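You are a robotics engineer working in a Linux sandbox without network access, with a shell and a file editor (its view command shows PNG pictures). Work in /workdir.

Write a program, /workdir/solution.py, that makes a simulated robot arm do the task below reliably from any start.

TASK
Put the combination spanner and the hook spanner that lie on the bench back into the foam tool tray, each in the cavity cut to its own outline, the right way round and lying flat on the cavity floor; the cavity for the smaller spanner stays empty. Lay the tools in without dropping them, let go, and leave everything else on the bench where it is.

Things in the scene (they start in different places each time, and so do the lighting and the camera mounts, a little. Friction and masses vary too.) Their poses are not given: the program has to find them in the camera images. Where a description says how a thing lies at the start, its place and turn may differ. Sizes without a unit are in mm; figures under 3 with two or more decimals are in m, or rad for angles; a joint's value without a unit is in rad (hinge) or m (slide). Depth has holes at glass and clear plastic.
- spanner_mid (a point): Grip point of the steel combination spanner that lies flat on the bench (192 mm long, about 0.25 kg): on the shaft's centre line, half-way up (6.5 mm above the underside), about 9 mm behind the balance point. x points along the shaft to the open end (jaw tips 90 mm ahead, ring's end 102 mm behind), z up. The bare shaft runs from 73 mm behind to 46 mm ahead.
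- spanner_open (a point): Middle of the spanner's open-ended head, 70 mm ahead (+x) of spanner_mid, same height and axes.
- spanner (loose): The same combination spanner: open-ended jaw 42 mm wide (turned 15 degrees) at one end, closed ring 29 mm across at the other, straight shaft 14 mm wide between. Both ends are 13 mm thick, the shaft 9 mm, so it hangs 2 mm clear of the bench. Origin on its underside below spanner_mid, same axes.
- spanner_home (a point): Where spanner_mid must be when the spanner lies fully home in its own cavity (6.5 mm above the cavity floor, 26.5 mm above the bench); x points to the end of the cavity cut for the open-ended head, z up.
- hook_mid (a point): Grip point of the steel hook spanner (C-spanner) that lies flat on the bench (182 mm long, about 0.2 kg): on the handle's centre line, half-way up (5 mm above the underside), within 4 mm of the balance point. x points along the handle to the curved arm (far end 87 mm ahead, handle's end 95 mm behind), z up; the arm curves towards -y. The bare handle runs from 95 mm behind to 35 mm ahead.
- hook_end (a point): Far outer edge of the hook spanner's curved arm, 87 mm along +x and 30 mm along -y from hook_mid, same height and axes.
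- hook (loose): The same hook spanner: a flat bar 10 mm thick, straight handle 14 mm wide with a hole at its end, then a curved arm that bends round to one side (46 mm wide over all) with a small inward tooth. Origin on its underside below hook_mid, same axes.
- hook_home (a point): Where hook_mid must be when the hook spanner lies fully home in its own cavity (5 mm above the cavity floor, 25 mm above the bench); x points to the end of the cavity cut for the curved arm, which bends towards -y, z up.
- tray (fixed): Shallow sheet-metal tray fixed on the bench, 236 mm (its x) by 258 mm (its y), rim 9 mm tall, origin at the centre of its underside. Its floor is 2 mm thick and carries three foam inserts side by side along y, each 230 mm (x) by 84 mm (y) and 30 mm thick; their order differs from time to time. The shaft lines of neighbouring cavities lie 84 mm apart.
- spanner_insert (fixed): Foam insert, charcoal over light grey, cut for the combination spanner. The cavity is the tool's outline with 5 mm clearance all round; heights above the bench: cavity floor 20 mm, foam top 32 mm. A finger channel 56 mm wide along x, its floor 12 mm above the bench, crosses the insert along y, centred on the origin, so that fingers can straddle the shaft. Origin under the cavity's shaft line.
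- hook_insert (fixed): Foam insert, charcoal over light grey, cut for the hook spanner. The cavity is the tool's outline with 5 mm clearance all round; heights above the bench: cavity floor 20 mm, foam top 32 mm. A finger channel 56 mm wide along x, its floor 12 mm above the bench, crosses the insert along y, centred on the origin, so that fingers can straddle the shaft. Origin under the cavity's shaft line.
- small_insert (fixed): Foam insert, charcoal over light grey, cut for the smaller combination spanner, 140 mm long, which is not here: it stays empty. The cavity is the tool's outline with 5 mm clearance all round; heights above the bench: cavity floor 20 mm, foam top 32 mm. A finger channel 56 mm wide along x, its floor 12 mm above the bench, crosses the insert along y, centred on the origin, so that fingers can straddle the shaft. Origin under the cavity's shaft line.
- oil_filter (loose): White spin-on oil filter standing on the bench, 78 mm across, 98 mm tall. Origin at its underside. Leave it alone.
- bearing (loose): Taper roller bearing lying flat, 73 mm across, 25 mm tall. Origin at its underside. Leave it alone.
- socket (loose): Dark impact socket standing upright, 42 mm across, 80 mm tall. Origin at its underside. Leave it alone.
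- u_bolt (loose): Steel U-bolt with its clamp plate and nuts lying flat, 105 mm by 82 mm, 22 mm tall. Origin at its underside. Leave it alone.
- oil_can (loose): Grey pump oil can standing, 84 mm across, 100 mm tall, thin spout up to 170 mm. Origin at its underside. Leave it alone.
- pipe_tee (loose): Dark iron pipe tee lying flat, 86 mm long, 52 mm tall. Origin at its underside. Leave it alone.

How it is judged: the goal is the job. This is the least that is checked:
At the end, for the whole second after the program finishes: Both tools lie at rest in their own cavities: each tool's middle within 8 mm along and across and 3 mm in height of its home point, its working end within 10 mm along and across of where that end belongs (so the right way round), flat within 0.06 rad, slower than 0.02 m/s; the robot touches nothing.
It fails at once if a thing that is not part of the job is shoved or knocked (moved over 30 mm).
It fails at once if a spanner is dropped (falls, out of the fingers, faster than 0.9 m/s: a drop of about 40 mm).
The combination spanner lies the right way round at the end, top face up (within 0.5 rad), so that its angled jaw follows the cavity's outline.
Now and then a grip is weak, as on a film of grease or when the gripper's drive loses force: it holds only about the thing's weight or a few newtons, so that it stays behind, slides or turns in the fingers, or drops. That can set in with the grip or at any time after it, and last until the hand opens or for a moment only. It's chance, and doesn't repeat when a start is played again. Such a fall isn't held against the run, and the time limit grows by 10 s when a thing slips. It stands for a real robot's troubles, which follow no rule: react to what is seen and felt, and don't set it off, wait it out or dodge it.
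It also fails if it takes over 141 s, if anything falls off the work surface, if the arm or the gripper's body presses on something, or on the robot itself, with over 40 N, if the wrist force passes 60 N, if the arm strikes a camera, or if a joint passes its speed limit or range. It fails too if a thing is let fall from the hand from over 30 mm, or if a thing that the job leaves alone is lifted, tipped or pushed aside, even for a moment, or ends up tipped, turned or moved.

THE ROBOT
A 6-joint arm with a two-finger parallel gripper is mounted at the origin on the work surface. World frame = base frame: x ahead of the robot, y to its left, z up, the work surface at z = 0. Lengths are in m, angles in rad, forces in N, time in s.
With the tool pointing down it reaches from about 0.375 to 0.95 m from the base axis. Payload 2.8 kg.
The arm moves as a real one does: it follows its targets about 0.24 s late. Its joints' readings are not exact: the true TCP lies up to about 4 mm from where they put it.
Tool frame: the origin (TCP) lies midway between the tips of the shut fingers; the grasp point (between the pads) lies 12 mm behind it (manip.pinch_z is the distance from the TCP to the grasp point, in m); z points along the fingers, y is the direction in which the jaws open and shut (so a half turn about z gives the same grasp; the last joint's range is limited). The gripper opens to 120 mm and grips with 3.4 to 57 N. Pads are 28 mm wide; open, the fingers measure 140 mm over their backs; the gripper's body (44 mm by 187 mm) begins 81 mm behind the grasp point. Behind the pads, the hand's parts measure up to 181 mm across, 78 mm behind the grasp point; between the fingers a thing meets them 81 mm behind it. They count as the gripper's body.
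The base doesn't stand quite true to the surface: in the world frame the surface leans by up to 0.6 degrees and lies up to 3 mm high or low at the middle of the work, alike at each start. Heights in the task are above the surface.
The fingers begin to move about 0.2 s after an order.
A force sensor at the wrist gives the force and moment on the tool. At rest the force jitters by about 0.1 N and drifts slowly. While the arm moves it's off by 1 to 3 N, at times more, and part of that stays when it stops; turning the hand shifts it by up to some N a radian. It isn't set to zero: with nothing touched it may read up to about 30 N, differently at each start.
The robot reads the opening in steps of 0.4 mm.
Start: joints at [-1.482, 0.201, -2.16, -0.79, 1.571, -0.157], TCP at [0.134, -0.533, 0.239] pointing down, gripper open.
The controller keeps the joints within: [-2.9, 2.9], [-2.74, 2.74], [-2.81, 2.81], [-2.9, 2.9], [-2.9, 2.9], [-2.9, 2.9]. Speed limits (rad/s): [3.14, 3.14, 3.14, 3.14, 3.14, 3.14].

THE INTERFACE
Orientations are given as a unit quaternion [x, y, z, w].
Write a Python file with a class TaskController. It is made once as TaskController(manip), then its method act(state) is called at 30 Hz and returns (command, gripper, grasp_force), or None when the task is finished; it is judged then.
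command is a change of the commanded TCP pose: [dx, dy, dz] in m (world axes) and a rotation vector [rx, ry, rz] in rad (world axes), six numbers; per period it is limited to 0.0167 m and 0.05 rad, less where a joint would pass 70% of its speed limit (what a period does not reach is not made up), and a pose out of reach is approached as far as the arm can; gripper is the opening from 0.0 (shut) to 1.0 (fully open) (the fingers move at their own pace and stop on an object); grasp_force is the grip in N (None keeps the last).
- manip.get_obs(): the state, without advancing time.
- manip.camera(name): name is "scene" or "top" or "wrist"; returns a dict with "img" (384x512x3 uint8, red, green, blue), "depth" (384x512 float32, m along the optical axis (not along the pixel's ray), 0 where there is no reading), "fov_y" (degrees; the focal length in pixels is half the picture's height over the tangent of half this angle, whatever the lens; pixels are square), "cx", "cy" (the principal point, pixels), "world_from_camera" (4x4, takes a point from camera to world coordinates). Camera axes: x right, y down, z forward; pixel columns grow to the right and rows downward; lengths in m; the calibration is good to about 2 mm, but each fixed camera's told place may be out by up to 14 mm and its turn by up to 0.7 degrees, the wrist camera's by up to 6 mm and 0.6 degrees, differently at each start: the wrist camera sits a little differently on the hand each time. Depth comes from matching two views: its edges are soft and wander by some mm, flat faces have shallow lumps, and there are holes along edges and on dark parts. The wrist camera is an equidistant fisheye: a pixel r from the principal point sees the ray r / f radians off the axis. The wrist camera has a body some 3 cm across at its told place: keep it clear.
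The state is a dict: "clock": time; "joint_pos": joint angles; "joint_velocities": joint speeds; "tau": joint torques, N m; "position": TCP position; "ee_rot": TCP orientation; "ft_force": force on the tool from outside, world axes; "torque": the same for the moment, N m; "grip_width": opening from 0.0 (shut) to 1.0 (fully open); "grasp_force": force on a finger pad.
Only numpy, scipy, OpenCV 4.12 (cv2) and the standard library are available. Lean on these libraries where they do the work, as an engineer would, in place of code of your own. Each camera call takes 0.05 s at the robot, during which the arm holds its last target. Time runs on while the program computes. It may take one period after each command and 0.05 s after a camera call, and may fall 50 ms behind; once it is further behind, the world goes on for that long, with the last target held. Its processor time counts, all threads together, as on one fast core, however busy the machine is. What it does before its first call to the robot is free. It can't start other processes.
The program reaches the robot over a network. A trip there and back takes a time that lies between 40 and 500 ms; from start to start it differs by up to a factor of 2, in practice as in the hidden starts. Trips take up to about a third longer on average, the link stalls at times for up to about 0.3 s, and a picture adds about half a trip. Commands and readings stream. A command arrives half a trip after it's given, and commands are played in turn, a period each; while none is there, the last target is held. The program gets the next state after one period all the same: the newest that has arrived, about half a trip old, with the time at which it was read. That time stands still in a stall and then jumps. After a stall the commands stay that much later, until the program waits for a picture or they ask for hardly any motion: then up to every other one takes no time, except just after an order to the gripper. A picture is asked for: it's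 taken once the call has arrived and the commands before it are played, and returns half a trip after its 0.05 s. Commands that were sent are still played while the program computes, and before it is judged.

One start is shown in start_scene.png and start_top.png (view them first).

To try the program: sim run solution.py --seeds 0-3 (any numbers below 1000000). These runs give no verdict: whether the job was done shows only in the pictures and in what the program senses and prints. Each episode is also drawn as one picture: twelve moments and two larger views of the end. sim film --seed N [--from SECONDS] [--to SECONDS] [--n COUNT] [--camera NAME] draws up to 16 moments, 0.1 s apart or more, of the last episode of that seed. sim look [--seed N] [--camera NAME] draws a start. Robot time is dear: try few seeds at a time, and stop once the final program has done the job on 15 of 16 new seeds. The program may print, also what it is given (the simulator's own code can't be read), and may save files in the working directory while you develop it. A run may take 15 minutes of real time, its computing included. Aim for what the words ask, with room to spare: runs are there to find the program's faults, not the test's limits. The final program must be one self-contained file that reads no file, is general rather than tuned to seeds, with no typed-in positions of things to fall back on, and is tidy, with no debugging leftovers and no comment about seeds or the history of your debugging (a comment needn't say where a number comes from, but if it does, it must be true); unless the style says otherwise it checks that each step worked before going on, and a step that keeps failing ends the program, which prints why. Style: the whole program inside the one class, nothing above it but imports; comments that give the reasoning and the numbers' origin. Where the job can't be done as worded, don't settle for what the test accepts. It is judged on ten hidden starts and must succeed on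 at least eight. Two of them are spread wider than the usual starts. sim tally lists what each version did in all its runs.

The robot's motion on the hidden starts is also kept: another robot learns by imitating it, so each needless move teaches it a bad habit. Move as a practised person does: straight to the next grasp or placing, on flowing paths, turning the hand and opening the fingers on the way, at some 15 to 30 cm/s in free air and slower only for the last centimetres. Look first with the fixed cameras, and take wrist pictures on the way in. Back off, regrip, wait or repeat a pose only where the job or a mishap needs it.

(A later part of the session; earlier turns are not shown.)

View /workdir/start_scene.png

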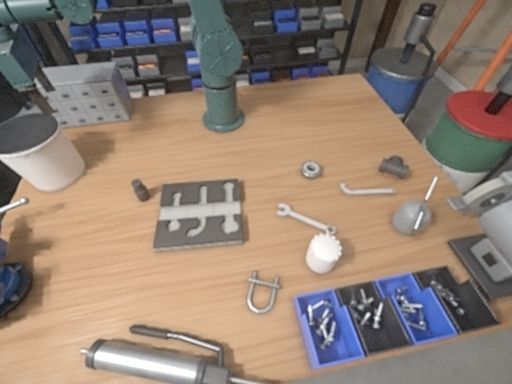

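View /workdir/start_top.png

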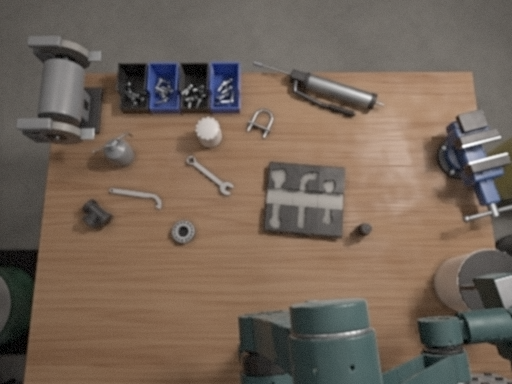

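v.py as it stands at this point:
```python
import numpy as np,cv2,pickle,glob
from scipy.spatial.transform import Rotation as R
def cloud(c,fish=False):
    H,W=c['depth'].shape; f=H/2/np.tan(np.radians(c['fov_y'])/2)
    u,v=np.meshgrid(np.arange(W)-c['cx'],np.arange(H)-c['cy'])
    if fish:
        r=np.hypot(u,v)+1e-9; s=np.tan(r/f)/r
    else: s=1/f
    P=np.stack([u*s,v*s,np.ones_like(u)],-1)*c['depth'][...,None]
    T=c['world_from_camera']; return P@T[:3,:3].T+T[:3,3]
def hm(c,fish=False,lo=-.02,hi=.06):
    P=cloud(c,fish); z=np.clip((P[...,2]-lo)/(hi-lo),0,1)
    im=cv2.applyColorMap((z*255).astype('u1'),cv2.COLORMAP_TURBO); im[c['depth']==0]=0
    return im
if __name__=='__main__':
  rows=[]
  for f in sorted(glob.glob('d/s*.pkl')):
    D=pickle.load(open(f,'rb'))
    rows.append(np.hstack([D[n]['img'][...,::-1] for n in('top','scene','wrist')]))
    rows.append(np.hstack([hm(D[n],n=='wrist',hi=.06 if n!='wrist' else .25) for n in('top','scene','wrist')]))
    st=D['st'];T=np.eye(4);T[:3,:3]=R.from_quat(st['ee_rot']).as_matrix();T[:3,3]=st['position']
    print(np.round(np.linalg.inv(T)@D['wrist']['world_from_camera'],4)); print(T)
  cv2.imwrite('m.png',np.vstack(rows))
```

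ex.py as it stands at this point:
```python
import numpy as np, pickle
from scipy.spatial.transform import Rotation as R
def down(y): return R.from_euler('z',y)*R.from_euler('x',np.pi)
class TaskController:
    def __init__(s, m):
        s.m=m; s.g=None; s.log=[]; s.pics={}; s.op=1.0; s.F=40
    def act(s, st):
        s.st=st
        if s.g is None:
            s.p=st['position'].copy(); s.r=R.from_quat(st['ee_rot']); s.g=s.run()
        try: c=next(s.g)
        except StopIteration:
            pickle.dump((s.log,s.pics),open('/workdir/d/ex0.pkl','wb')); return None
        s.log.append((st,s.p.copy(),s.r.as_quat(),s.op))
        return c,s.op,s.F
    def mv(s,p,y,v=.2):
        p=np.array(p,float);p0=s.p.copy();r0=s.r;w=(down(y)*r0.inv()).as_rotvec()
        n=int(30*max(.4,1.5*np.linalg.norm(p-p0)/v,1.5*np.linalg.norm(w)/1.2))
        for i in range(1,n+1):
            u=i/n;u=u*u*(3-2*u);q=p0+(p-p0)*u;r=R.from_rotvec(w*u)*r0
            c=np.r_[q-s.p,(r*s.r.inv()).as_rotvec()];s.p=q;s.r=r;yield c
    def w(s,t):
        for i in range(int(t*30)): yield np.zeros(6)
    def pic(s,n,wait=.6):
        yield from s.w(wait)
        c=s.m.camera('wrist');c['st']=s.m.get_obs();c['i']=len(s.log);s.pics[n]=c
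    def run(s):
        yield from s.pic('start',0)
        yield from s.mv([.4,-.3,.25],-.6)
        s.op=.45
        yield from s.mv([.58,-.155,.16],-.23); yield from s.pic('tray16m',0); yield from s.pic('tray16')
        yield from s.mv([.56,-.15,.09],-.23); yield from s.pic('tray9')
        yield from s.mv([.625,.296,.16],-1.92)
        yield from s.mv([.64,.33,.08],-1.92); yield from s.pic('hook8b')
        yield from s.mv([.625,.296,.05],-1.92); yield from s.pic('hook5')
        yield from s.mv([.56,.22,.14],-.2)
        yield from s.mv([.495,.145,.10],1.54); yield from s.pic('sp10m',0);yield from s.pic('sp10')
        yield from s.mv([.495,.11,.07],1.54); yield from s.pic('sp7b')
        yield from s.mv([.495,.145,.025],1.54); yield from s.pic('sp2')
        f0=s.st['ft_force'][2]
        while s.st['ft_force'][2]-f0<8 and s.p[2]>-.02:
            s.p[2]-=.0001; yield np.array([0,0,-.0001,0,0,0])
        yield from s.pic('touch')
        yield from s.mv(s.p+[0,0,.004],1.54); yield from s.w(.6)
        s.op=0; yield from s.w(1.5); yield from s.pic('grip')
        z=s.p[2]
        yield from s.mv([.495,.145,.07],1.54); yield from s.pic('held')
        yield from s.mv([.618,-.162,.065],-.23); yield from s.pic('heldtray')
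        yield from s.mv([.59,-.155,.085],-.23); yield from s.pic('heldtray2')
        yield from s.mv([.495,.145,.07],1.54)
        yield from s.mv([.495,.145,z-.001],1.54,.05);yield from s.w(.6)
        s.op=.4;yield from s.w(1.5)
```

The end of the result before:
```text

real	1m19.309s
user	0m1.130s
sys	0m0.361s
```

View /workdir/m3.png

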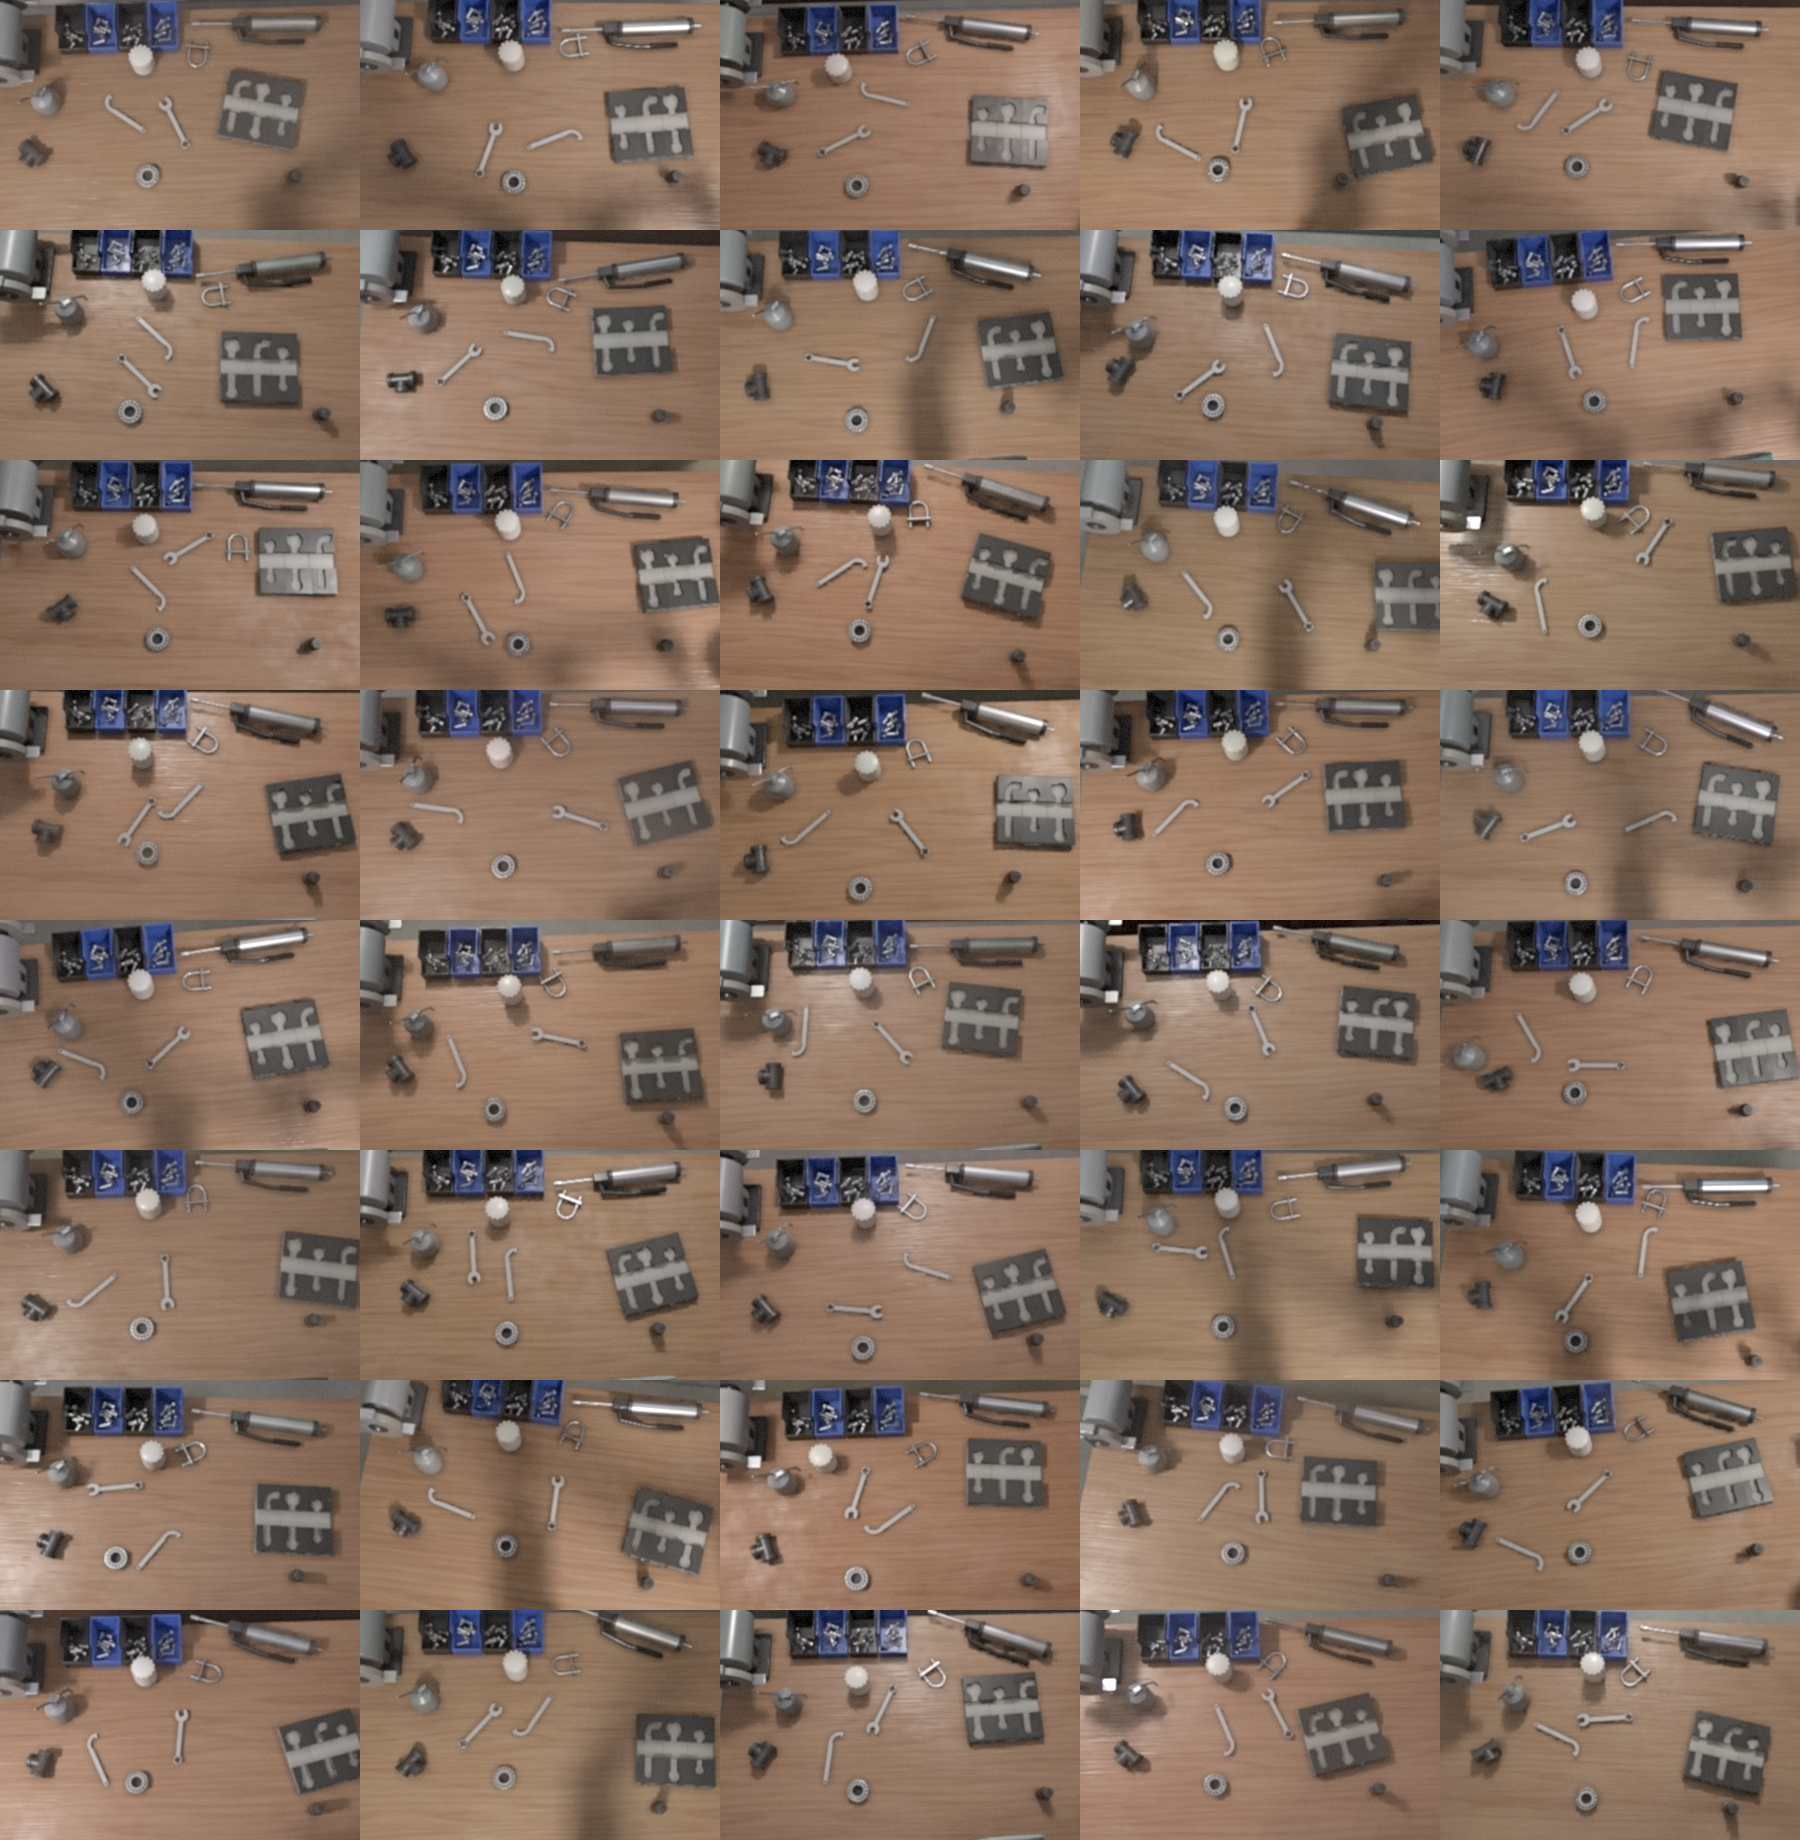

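```bash
cd /workdir; cat > cal.py <<'E'
import numpy as np, pickle, time
from scipy.spatial.transform import Rotation as R
exec(open('/workdir/ex.py').read().replace('class TaskController','class B').replace("'/workdir/d/ex0.pkl'","f'/workdir/d/cal{s.id}.pkl'"))
class TaskController(B):
    def run(s):
        s.id=abs(int(s.st['ft_force'][0]*1000))
        print(s.id)
        for n in('top','scene'): s.pics[n]=s.m.camera(n)
        yield from s.pic('start',0)
        s.p+=[0.0005,-.0043,.0041]; s.r=down(-1.325)
        s.op=1/3
        yield from s.mv([.17,-.42,.2],-1.325,.3)
        yield from s.mv([.17,-.42,.09],-1.325,.3); yield from s.pic('hover',0)
        yield from s.mv([.17,-.42,.012],-1.325); yield from s.w(.7)
        f0=s.st['ft_force'][2]
        while s.st['ft_force'][2]-f0<2.5 and s.p[2]>-.02:
            s.p[2]-=.0001; yield np.array([0,0,-.0001,0,0,0])
        s.p[2]+=.001; yield np.array([0,0,.001,0,0,0])
        yield from s.pic('touch',.2)
E
sim run cal.py --seeds 122,110,102,112 2>&1 || sim run cal.py --seeds 122; ls d
```

```text
seed 122: ran (9.39 s)
  peaks (forces smoothed over 0.04 s; joint_speed as a share of its limit): {'wrist_N': 19.8, 'joint_speed': 0.35}
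  printed:
    1219
seed 110: ran (10.91 s)
  peaks (forces smoothed over 0.04 s; joint_speed as a share of its limit): {'wrist_N': 25.99, 'joint_speed': 0.34}
  printed:
    6330
seed 102: ran (9.75 s)
  peaks (forces smoothed over 0.04 s; joint_speed as a share of its limit): {'wrist_N': 22.33, 'joint_speed': 0.35}
  printed:
    8849
seed 112: ran (10.97 s)
  peaks (forces smoothed over 0.04 s; joint_speed as a share of its limit): {'wrist_N': 26.05, 'joint_speed': 0.33}
  printed:
    10750
seed 102 drawn, picture: /workdir/pics/film_7_102.png
seed 110 drawn, picture: /workdir/pics/film_7_110.png
seed 112 drawn, picture: /workdir/pics/film_7_112.png
seed 122 drawn, picture: /workdir/pics/film_7_122.png
4 run
cal10750.pkl
cal1219.pkl
cal6330.pkl
cal8849.pkl
ex0.pkl
s22432934.pkl
s22433431.pkl
```

```bash
cd /workdir; cat > v6.py <<'E'
from v import *
from scipy import ndimage as nd
np.set_printoptions(precision=2,suppress=True,linewidth=200)
def pose(st):
    T=np.eye(4);T[:3,:3]=R.from_quat(st['ee_rot']).as_matrix();T[:3,3]=st['position'];return T
def proj(c,X,Q):
    q=(Q-X[:3,3])@X[:3,:3];f=192/np.tan(np.radians(c['fov_y'])/2);r=np.hypot(q[...,0],q[...,1]);s=f*np.arctan2(r,q[...,2])/r
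    return (q[...,0]*s+c['cx']).astype('f4'),(q[...,1]*s+c['cy']).astype('f4')
rows=[];tops=[]
for f in ['ex0','cal1219','cal6330','cal8849','cal10750']:
    L,P=pickle.load(open(f'd/{f}.pkl','rb'))
    X=np.linalg.inv(pose(P['touch']['st']))@P['touch']['world_from_camera']
    print(f,X[:3,3]*1e3)
    row=[]
    for n in ['start','hover' if 'hover' in P else 'sp10','touch']:
        c=P[n];w=c['st']['grip_width']*60
        Q=cloud(dict(c,world_from_camera=X),True)[c['depth']>0]*1e3
        o=[]
        for sg in(-1,1):
            F=Q[(abs(Q[:,0])<22)&(abs(sg*Q[:,1]-w-5)<12)&(Q[:,2]>-60)&(Q[:,2]<-10)]
            xf=np.percentile(F[:,0],85); Ff=F[F[:,0]>xf-.8]; xf=np.median(Ff[:,0]); ym=np.median(Ff[:,1])
            pad=F[(F[:,0]<xf-6)&(F[:,2]>-20)]
            o+=[xf,ym-sg*w,np.median(pad[:,1])-sg*w]
            z,y=np.meshgrid(np.arange(-20,12,.1),ym+np.arange(-10,10,.1),indexing='ij')
            u,v=proj(c,X,np.stack([z*0+xf,y,z],-1)/1e3)
            im=cv2.remap(c['img'][...,::-1],u,v,cv2.INTER_LINEAR)
            g=im.astype(float)[:,85:115,2].mean(1); d=nd.gaussian_filter1d(g,8,order=1);k=100+np.argmax(d[100:]);o.append(z[k,0])
            im=cv2.convertScaleAbs(im,alpha=1.5);im[200]=(0,0,255);im[k,:40]=(0,255,0);row.append(im)
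        B=Q[(Q[:,2]<-95)&(Q[:,2]>-125)&(abs(Q[:,1])<50)&(Q[:,0]>10)&(Q[:,0]<35)]
        pb=np.linalg.lstsq(np.c_[B[:,1],B[:,2]+100,B[:,0]*0+1],B[:,0],rcond=None)[0]
        W=cloud(c,True);T=c['world_from_camera']@np.linalg.inv(X);p=T[:3,3]
        im=c['img'].astype(float);m=(c['depth']>0)&(abs(W[...,2])<.02)&(np.linalg.norm(W[...,:2]-p[:2],axis=-1)<.2)&(im[...,0]>1.25*im[...,2]);G=W[m]
        for it in range(5):
            A=np.c_[G[:,:2]-p[:2],np.ones(len(G))];pl=np.linalg.lstsq(A,G[:,2],rcond=None)[0];r=G[:,2]-A@pl;G=G[abs(r)<2.5*r.std()]
        print(f' {n:6s}',np.array(o),'body',pb*[1e3,1e3,1],'plane',pl*1e3,'tcp-plane %.2f'%((p[2]-pl[2])*1e3), 'F',c['st']['ft_force'][2].round(1))
    rows.append(np.hstack(row))
    if 'top' in P: tops.append(np.hstack([cv2.resize(hm(P['top'],False,lo,hi)[70:270,70:400],None,fx=2.5,fy=2.5,interpolation=0) for lo,hi in((-.02,.05),(0,.2))]))
cv2.imwrite('m.png',np.vstack(rows));cv2.imwrite('m2.png',np.vstack(tops))
E
python3 v6.py
```

View /workdir/m.png

View /workdir/m2.png

```text
ex0 [  77.49  -10.37 -162.89]
 start  [11.29 -2.57  2.09 -4.7  11.68  7.03  2.11 -2.6 ] body [  3.84 -34.5   18.86] plane [ 6.65 -6.08 12.06] tcp-plane 222.46 F -14.1
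 sp10   [11.32 -3.27  1.67 -3.6  11.52  6.96  2.09 -3.1 ] body [  4.35 -77.92  18.18] plane [-4.25 -7.3   7.32] tcp-plane 96.71 F -14.3
 touch  [11.38 -3.38  1.92 -3.7  11.51  7.26  2.04 -3.  ] body [  3.68 -80.27  18.16] plane [-4.17 -7.45  6.28] tcp-plane -2.93 F 23.4
cal1219 [  77.49  -10.37 -162.89]
 start  [12.72 -3.58  0.93  3.   12.08  6.57  1.51  3.7 ] body [-4.85 -5.78 19.95] plane [  1.15 -11.43   4.07] tcp-plane 230.49 F -1.7
 hover  [12.69 -4.71  1.4   2.9  12.41  7.    1.19  2.7 ] body [-4.97 -7.06 19.93] plane [  1.63 -11.22   3.12] tcp-plane 133.70 F -2.6
 touch  [12.6  -4.77  1.37  2.9  12.28  6.87  1.3   3.3 ] body [-4.77 -6.67 19.92] plane [  1.55 -11.34   2.47] tcp-plane 3.43 F 15.7
cal6330 [  77.49  -10.37 -162.89]
 start  [10.87 -4.71 -0.2  -3.6  10.99  5.61  0.56 -3.4 ] body [  0.14 -31.25  17.85] plane [  0.78 -14.58  10.2 ] tcp-plane 224.36 F -1.3
 hover  [11.08 -5.18  0.24 -3.9  10.86  5.6   0.3  -2.8 ] body [  -0.58 -104.19   16.76] plane [  0.8  -14.17   9.28] tcp-plane 124.72 F -1.8
 touch  [11.01 -5.31  0.46 -3.8  10.9   5.81  0.22 -2.8 ] body [  -0.36 -104.45   16.77] plane [  0.93 -14.18   8.75] tcp-plane -2.88 F 21.8
cal8849 [  77.49  -10.37 -162.89]
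 start  [16.31 -5.83 -0.89  5.1  16.92  4.64 -0.12  3.8 ] body [ 4.83 -3.47 24.33] plane [ -5.44 -11.21   2.67] tcp-plane 231.90 F -1.2
 hover  [16.67 -6.53 -0.47  4.1  16.87  4.84 -0.71  3.7 ] body [ 4.2  -3.2  24.33] plane [ -5.08 -11.33   1.7 ] tcp-plane 135.16 F -1.5
 touch  [16.65 -6.71 -0.35  4.2  16.9   4.94 -0.69  3.7 ] body [ 4.64 -2.09 24.34] plane [ -5.04 -11.19   0.89] tcp-plane 5.00 F 18.9
cal10750 [  77.49  -10.37 -162.89]
 start  [14.83 -0.82  3.54 -2.2  15.79  8.76  3.9  -1.2 ] body [  6.74 -15.46  22.62] plane [ -0.34 -12.09   8.96] tcp-plane 225.62 F -7.5
 hover  [15.12 -2.05  3.48 -1.7  15.44  8.79  3.7  -1.9 ] body [  7.01 -48.94  22.07] plane [  0.07 -11.82   8.03] tcp-plane 127.95 F -7.1
 touch  [15.23 -2.22  3.69 -2.   15.54  8.91  3.56 -1.5 ] body [  7.06 -49.45  22.06] plane [  0.14 -11.8    7.26] tcp-plane -1.39 F 15.9
```

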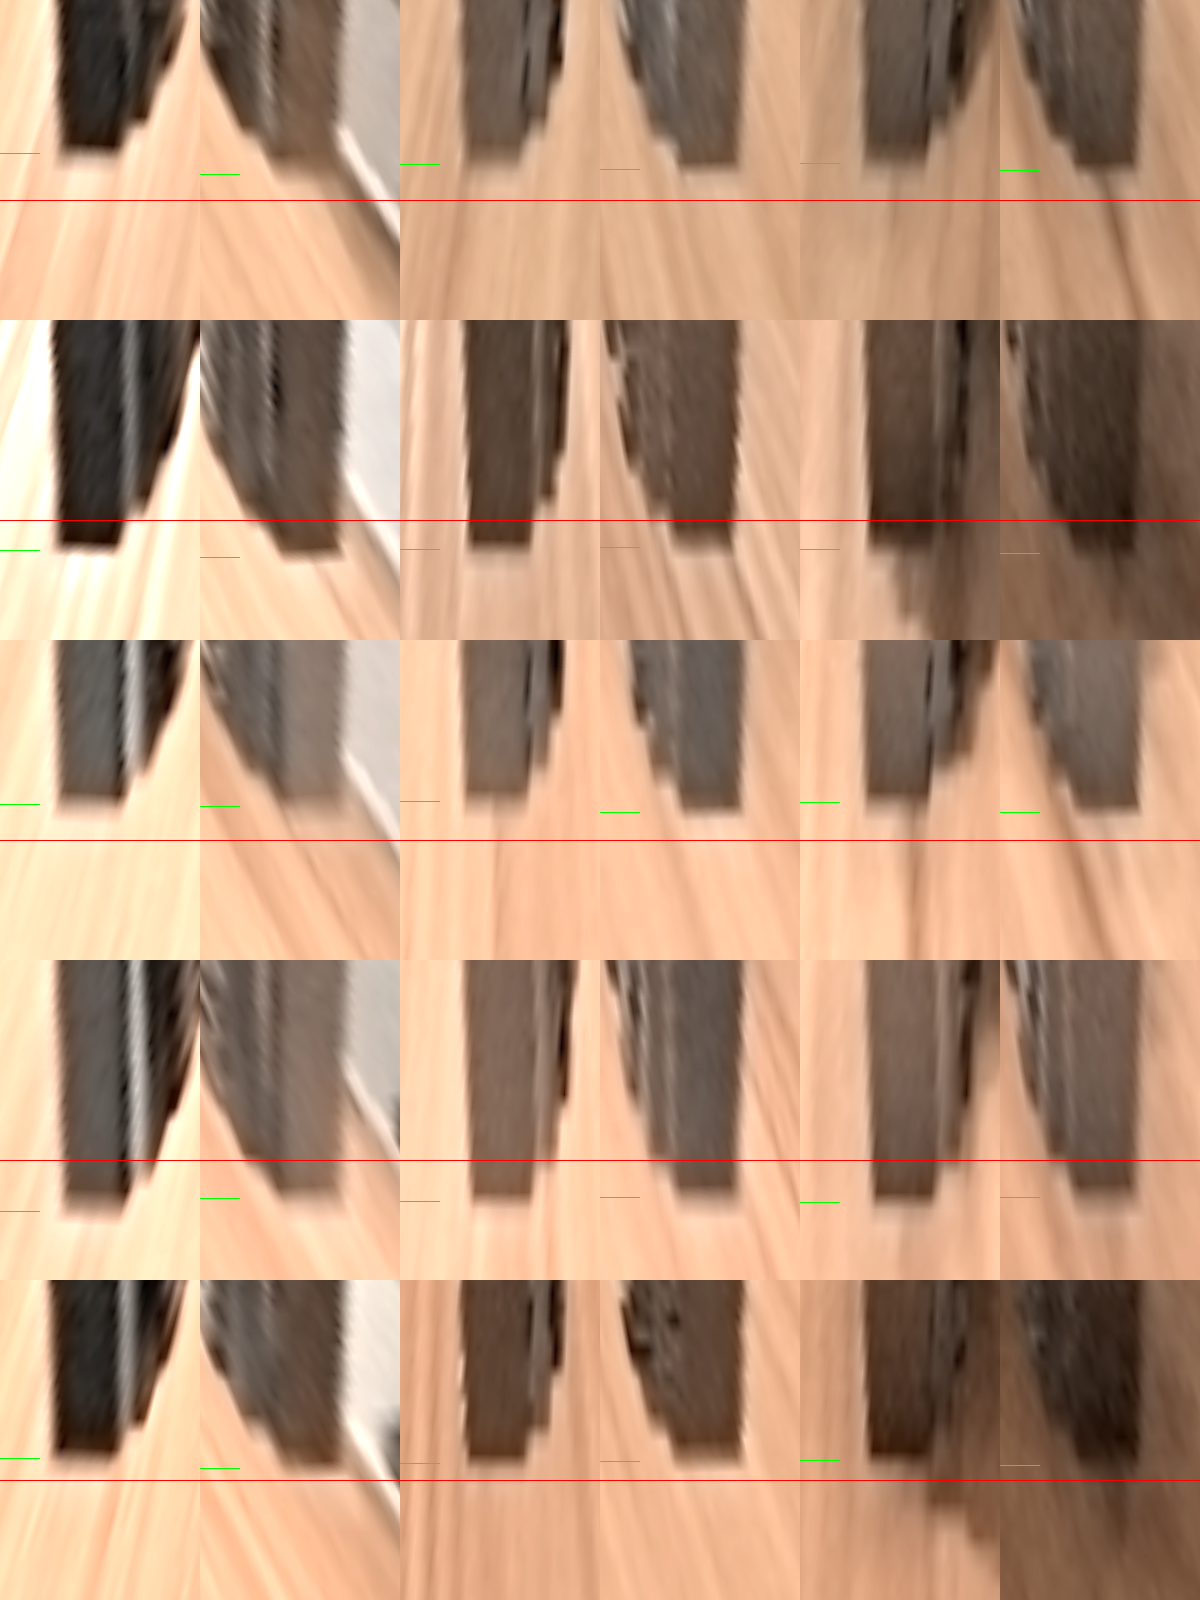

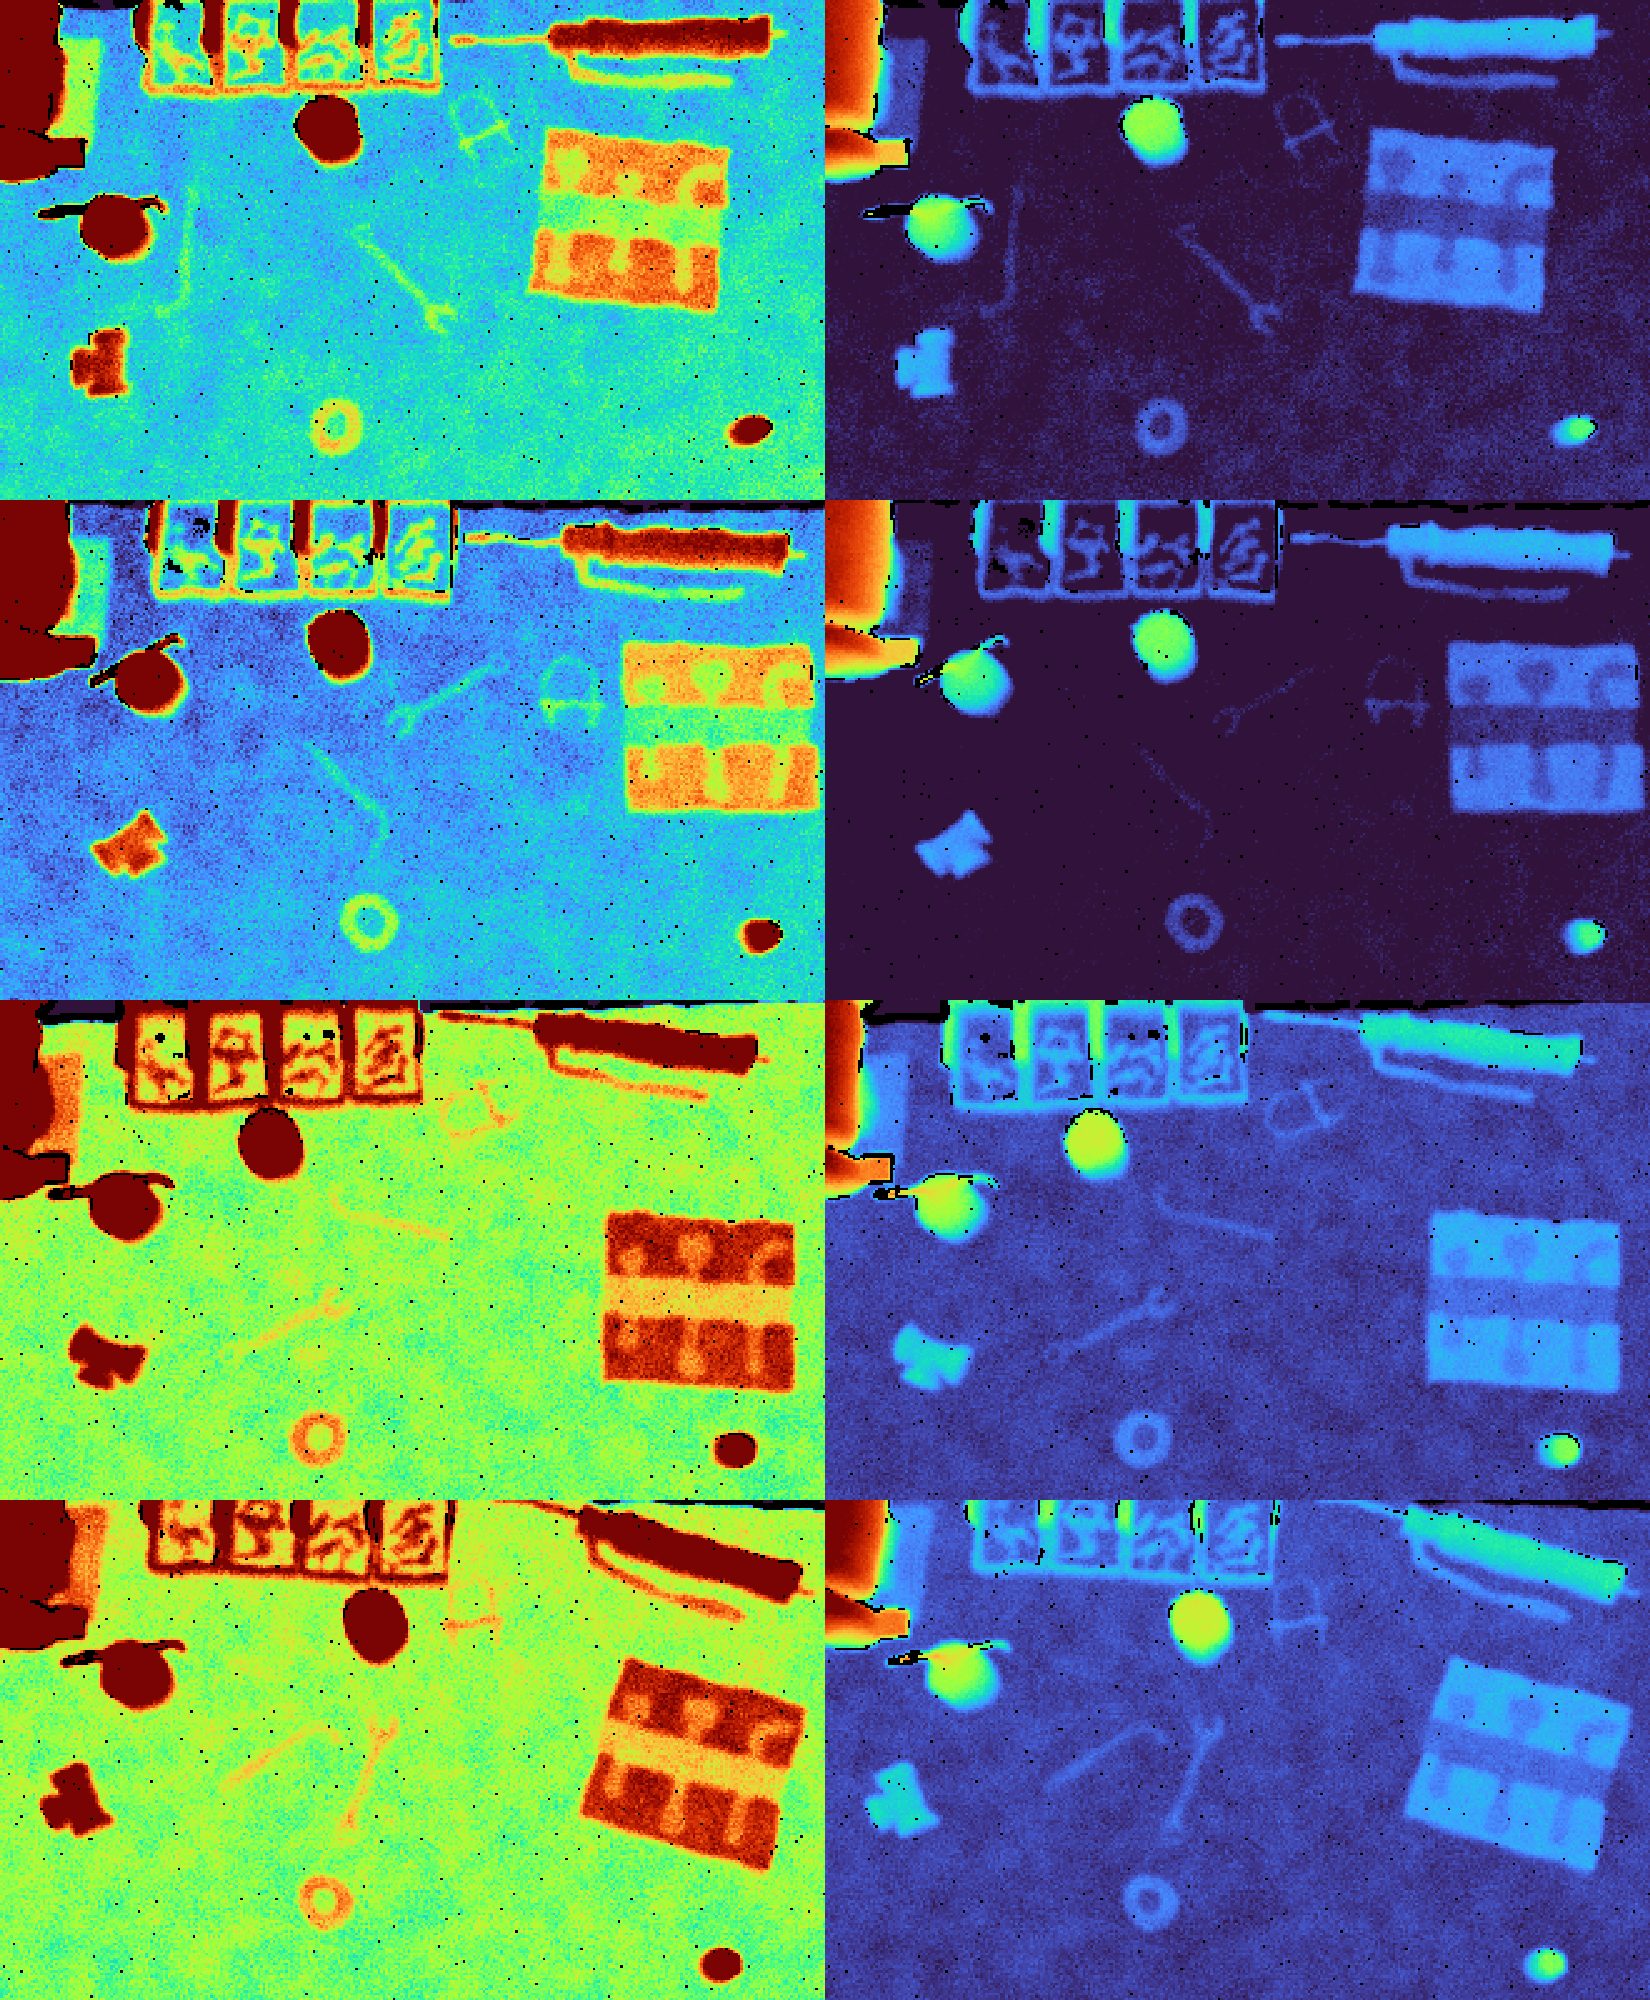

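```bash
cd /workdir; cat > v7.py <<'E'
from v import *
np.set_printoptions(precision=1,suppress=True,linewidth=200)
rows=[]
for f in ['cal1219','cal6330','cal8849','cal10750']:
    L,P=pickle.load(open(f'd/{f}.pkl','rb'));row=[]
    for n in('top','scene'):
        Q=cloud(P[n])[P[n]['depth']>0];Q=Q[(Q[:,0]>.45)&(Q[:,0]<.85)&(Q[:,1]>.15)&(Q[:,1]<.7)&(Q[:,2]>.03)];Q=Q[np.argsort(Q[:,2])]
        im=np.zeros((400,550,3),'u1');col=cv2.applyColorMap(np.clip(Q[:,2]/.2*255,0,255).astype('u1'),cv2.COLORMAP_TURBO)[:,0]
        for q,c in zip(Q,col): cv2.circle(im,(int((.7-q[1])*1e3),int((.85-q[0])*1e3)),2,c.tolist(),-1)
        row.append(im)
    row.append(cv2.resize(P['scene']['img'][120:300,300:512,::-1],(470,400)))
    rows.append(np.hstack(row))
cv2.imwrite('m.png',np.vstack(rows))
def conv(px,o,mid,a):
    p=(np.array(px,float)-o)/7*[1,-1]-mid;c,s=np.cos(a),np.sin(a);return np.round(p@np.array([[c,-s],[s,c]])*1.007*2)/2
print(conv([(1170,262),(1180,215),(1205,172),(1250,133),(1300,114),(1350,109),(1395,116),(1415,128),(1427,166),(1298,203),(1277,245),(1297,307),(1337,330),(1461,293),(1472,332),(1440,368),(1390,398),(1325,410),(1260,397),(1205,360),(1178,310),(237,273)],(840,280),(.9,1.85),.012).tolist())
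print(conv([(149,1013),(200,961),(1170,911),(1230,921),(1290,948),(1345,992),(1390,1050),(1416,1115),(1424,1170),(1419,1222),(1305,1197),(1305,1165),(1346,1152),(1335,1095),(1300,1042),(1245,1005),(1175,989),(1120,996),(1075,1016),(200,1061)],(840,945),(-4.3,-4.9),.0515).tolist())
E
python3 v7.py
```

View /workdir/m.png

```text
[[46.5, 0.0], [48.0, 7.0], [52.0, 13.0], [58.5, 18.5], [65.5, 21.0], [72.5, 22.0], [79.0, 21.0], [82.0, 19.0], [83.5, 13.5], [65.0, 8.5], [62.0, 2.5], [65.0, -6.5], [70.5, -10.0], [88.5, -5.0], [90.0, -10.5], [85.0, -15.5], [78.0, -20.0], [68.5, -21.5], [59.5, -19.5], [51.5, -14.0], [47.5, -7.0], [-87.5, 0.0]]
[[-95.0, 0.0], [-87.5, 7.0], [52.0, 7.0], [61.0, 5.5], [69.0, 1.0], [77.0, -6.0], [83.0, -14.5], [86.0, -24.0], [87.0, -32.0], [85.5, -39.5], [69.5, -35.0], [70.0, -30.5], [75.5, -29.0], [74.5, -20.5], [70.0, -12.5], [62.5, -7.0], [52.5, -4.0], [44.5, -4.5], [38.0, -7.0], [-88.0, -7.0]]
```

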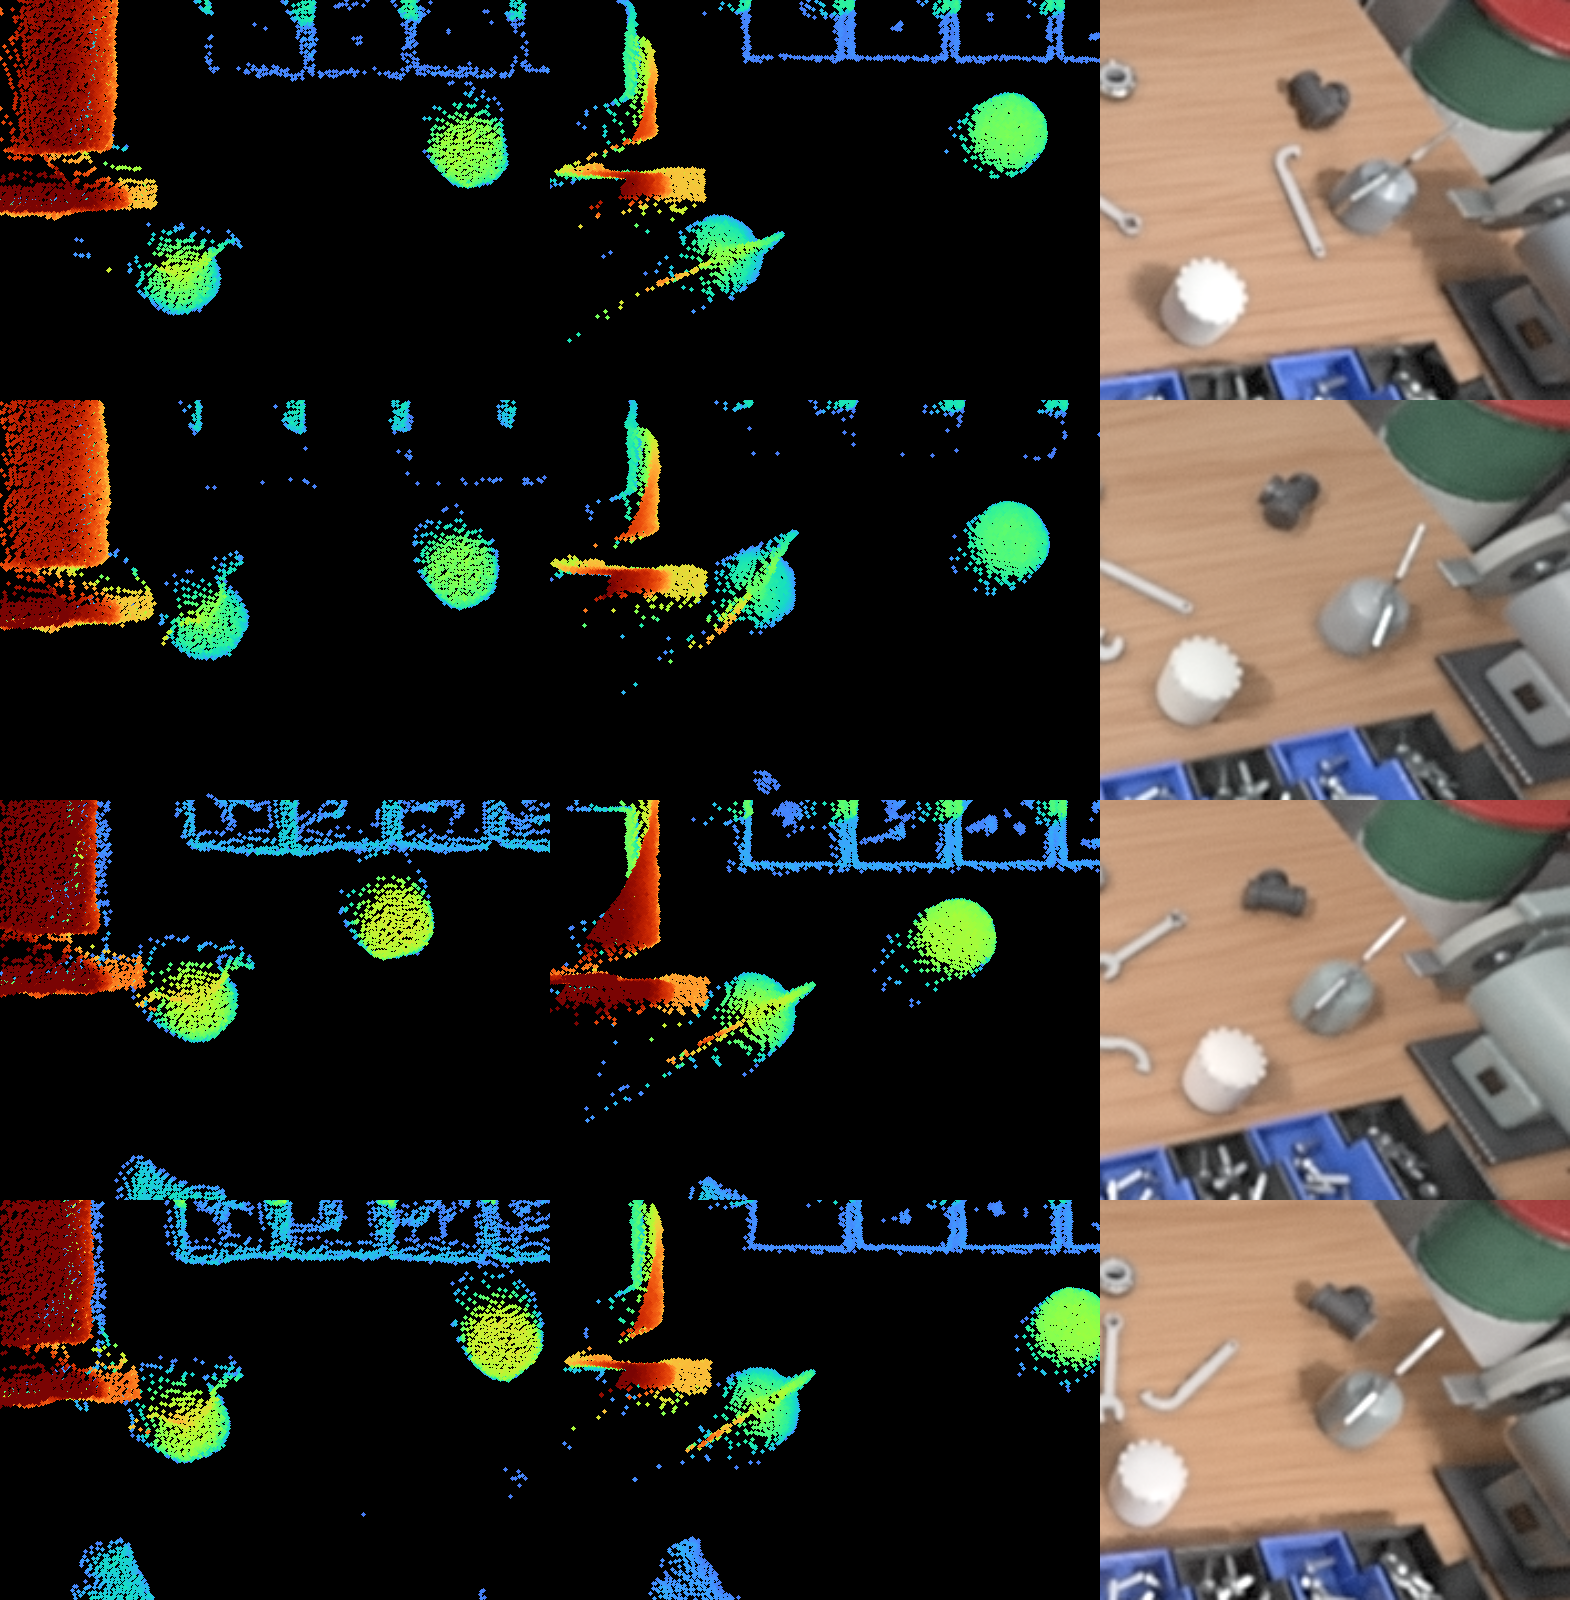

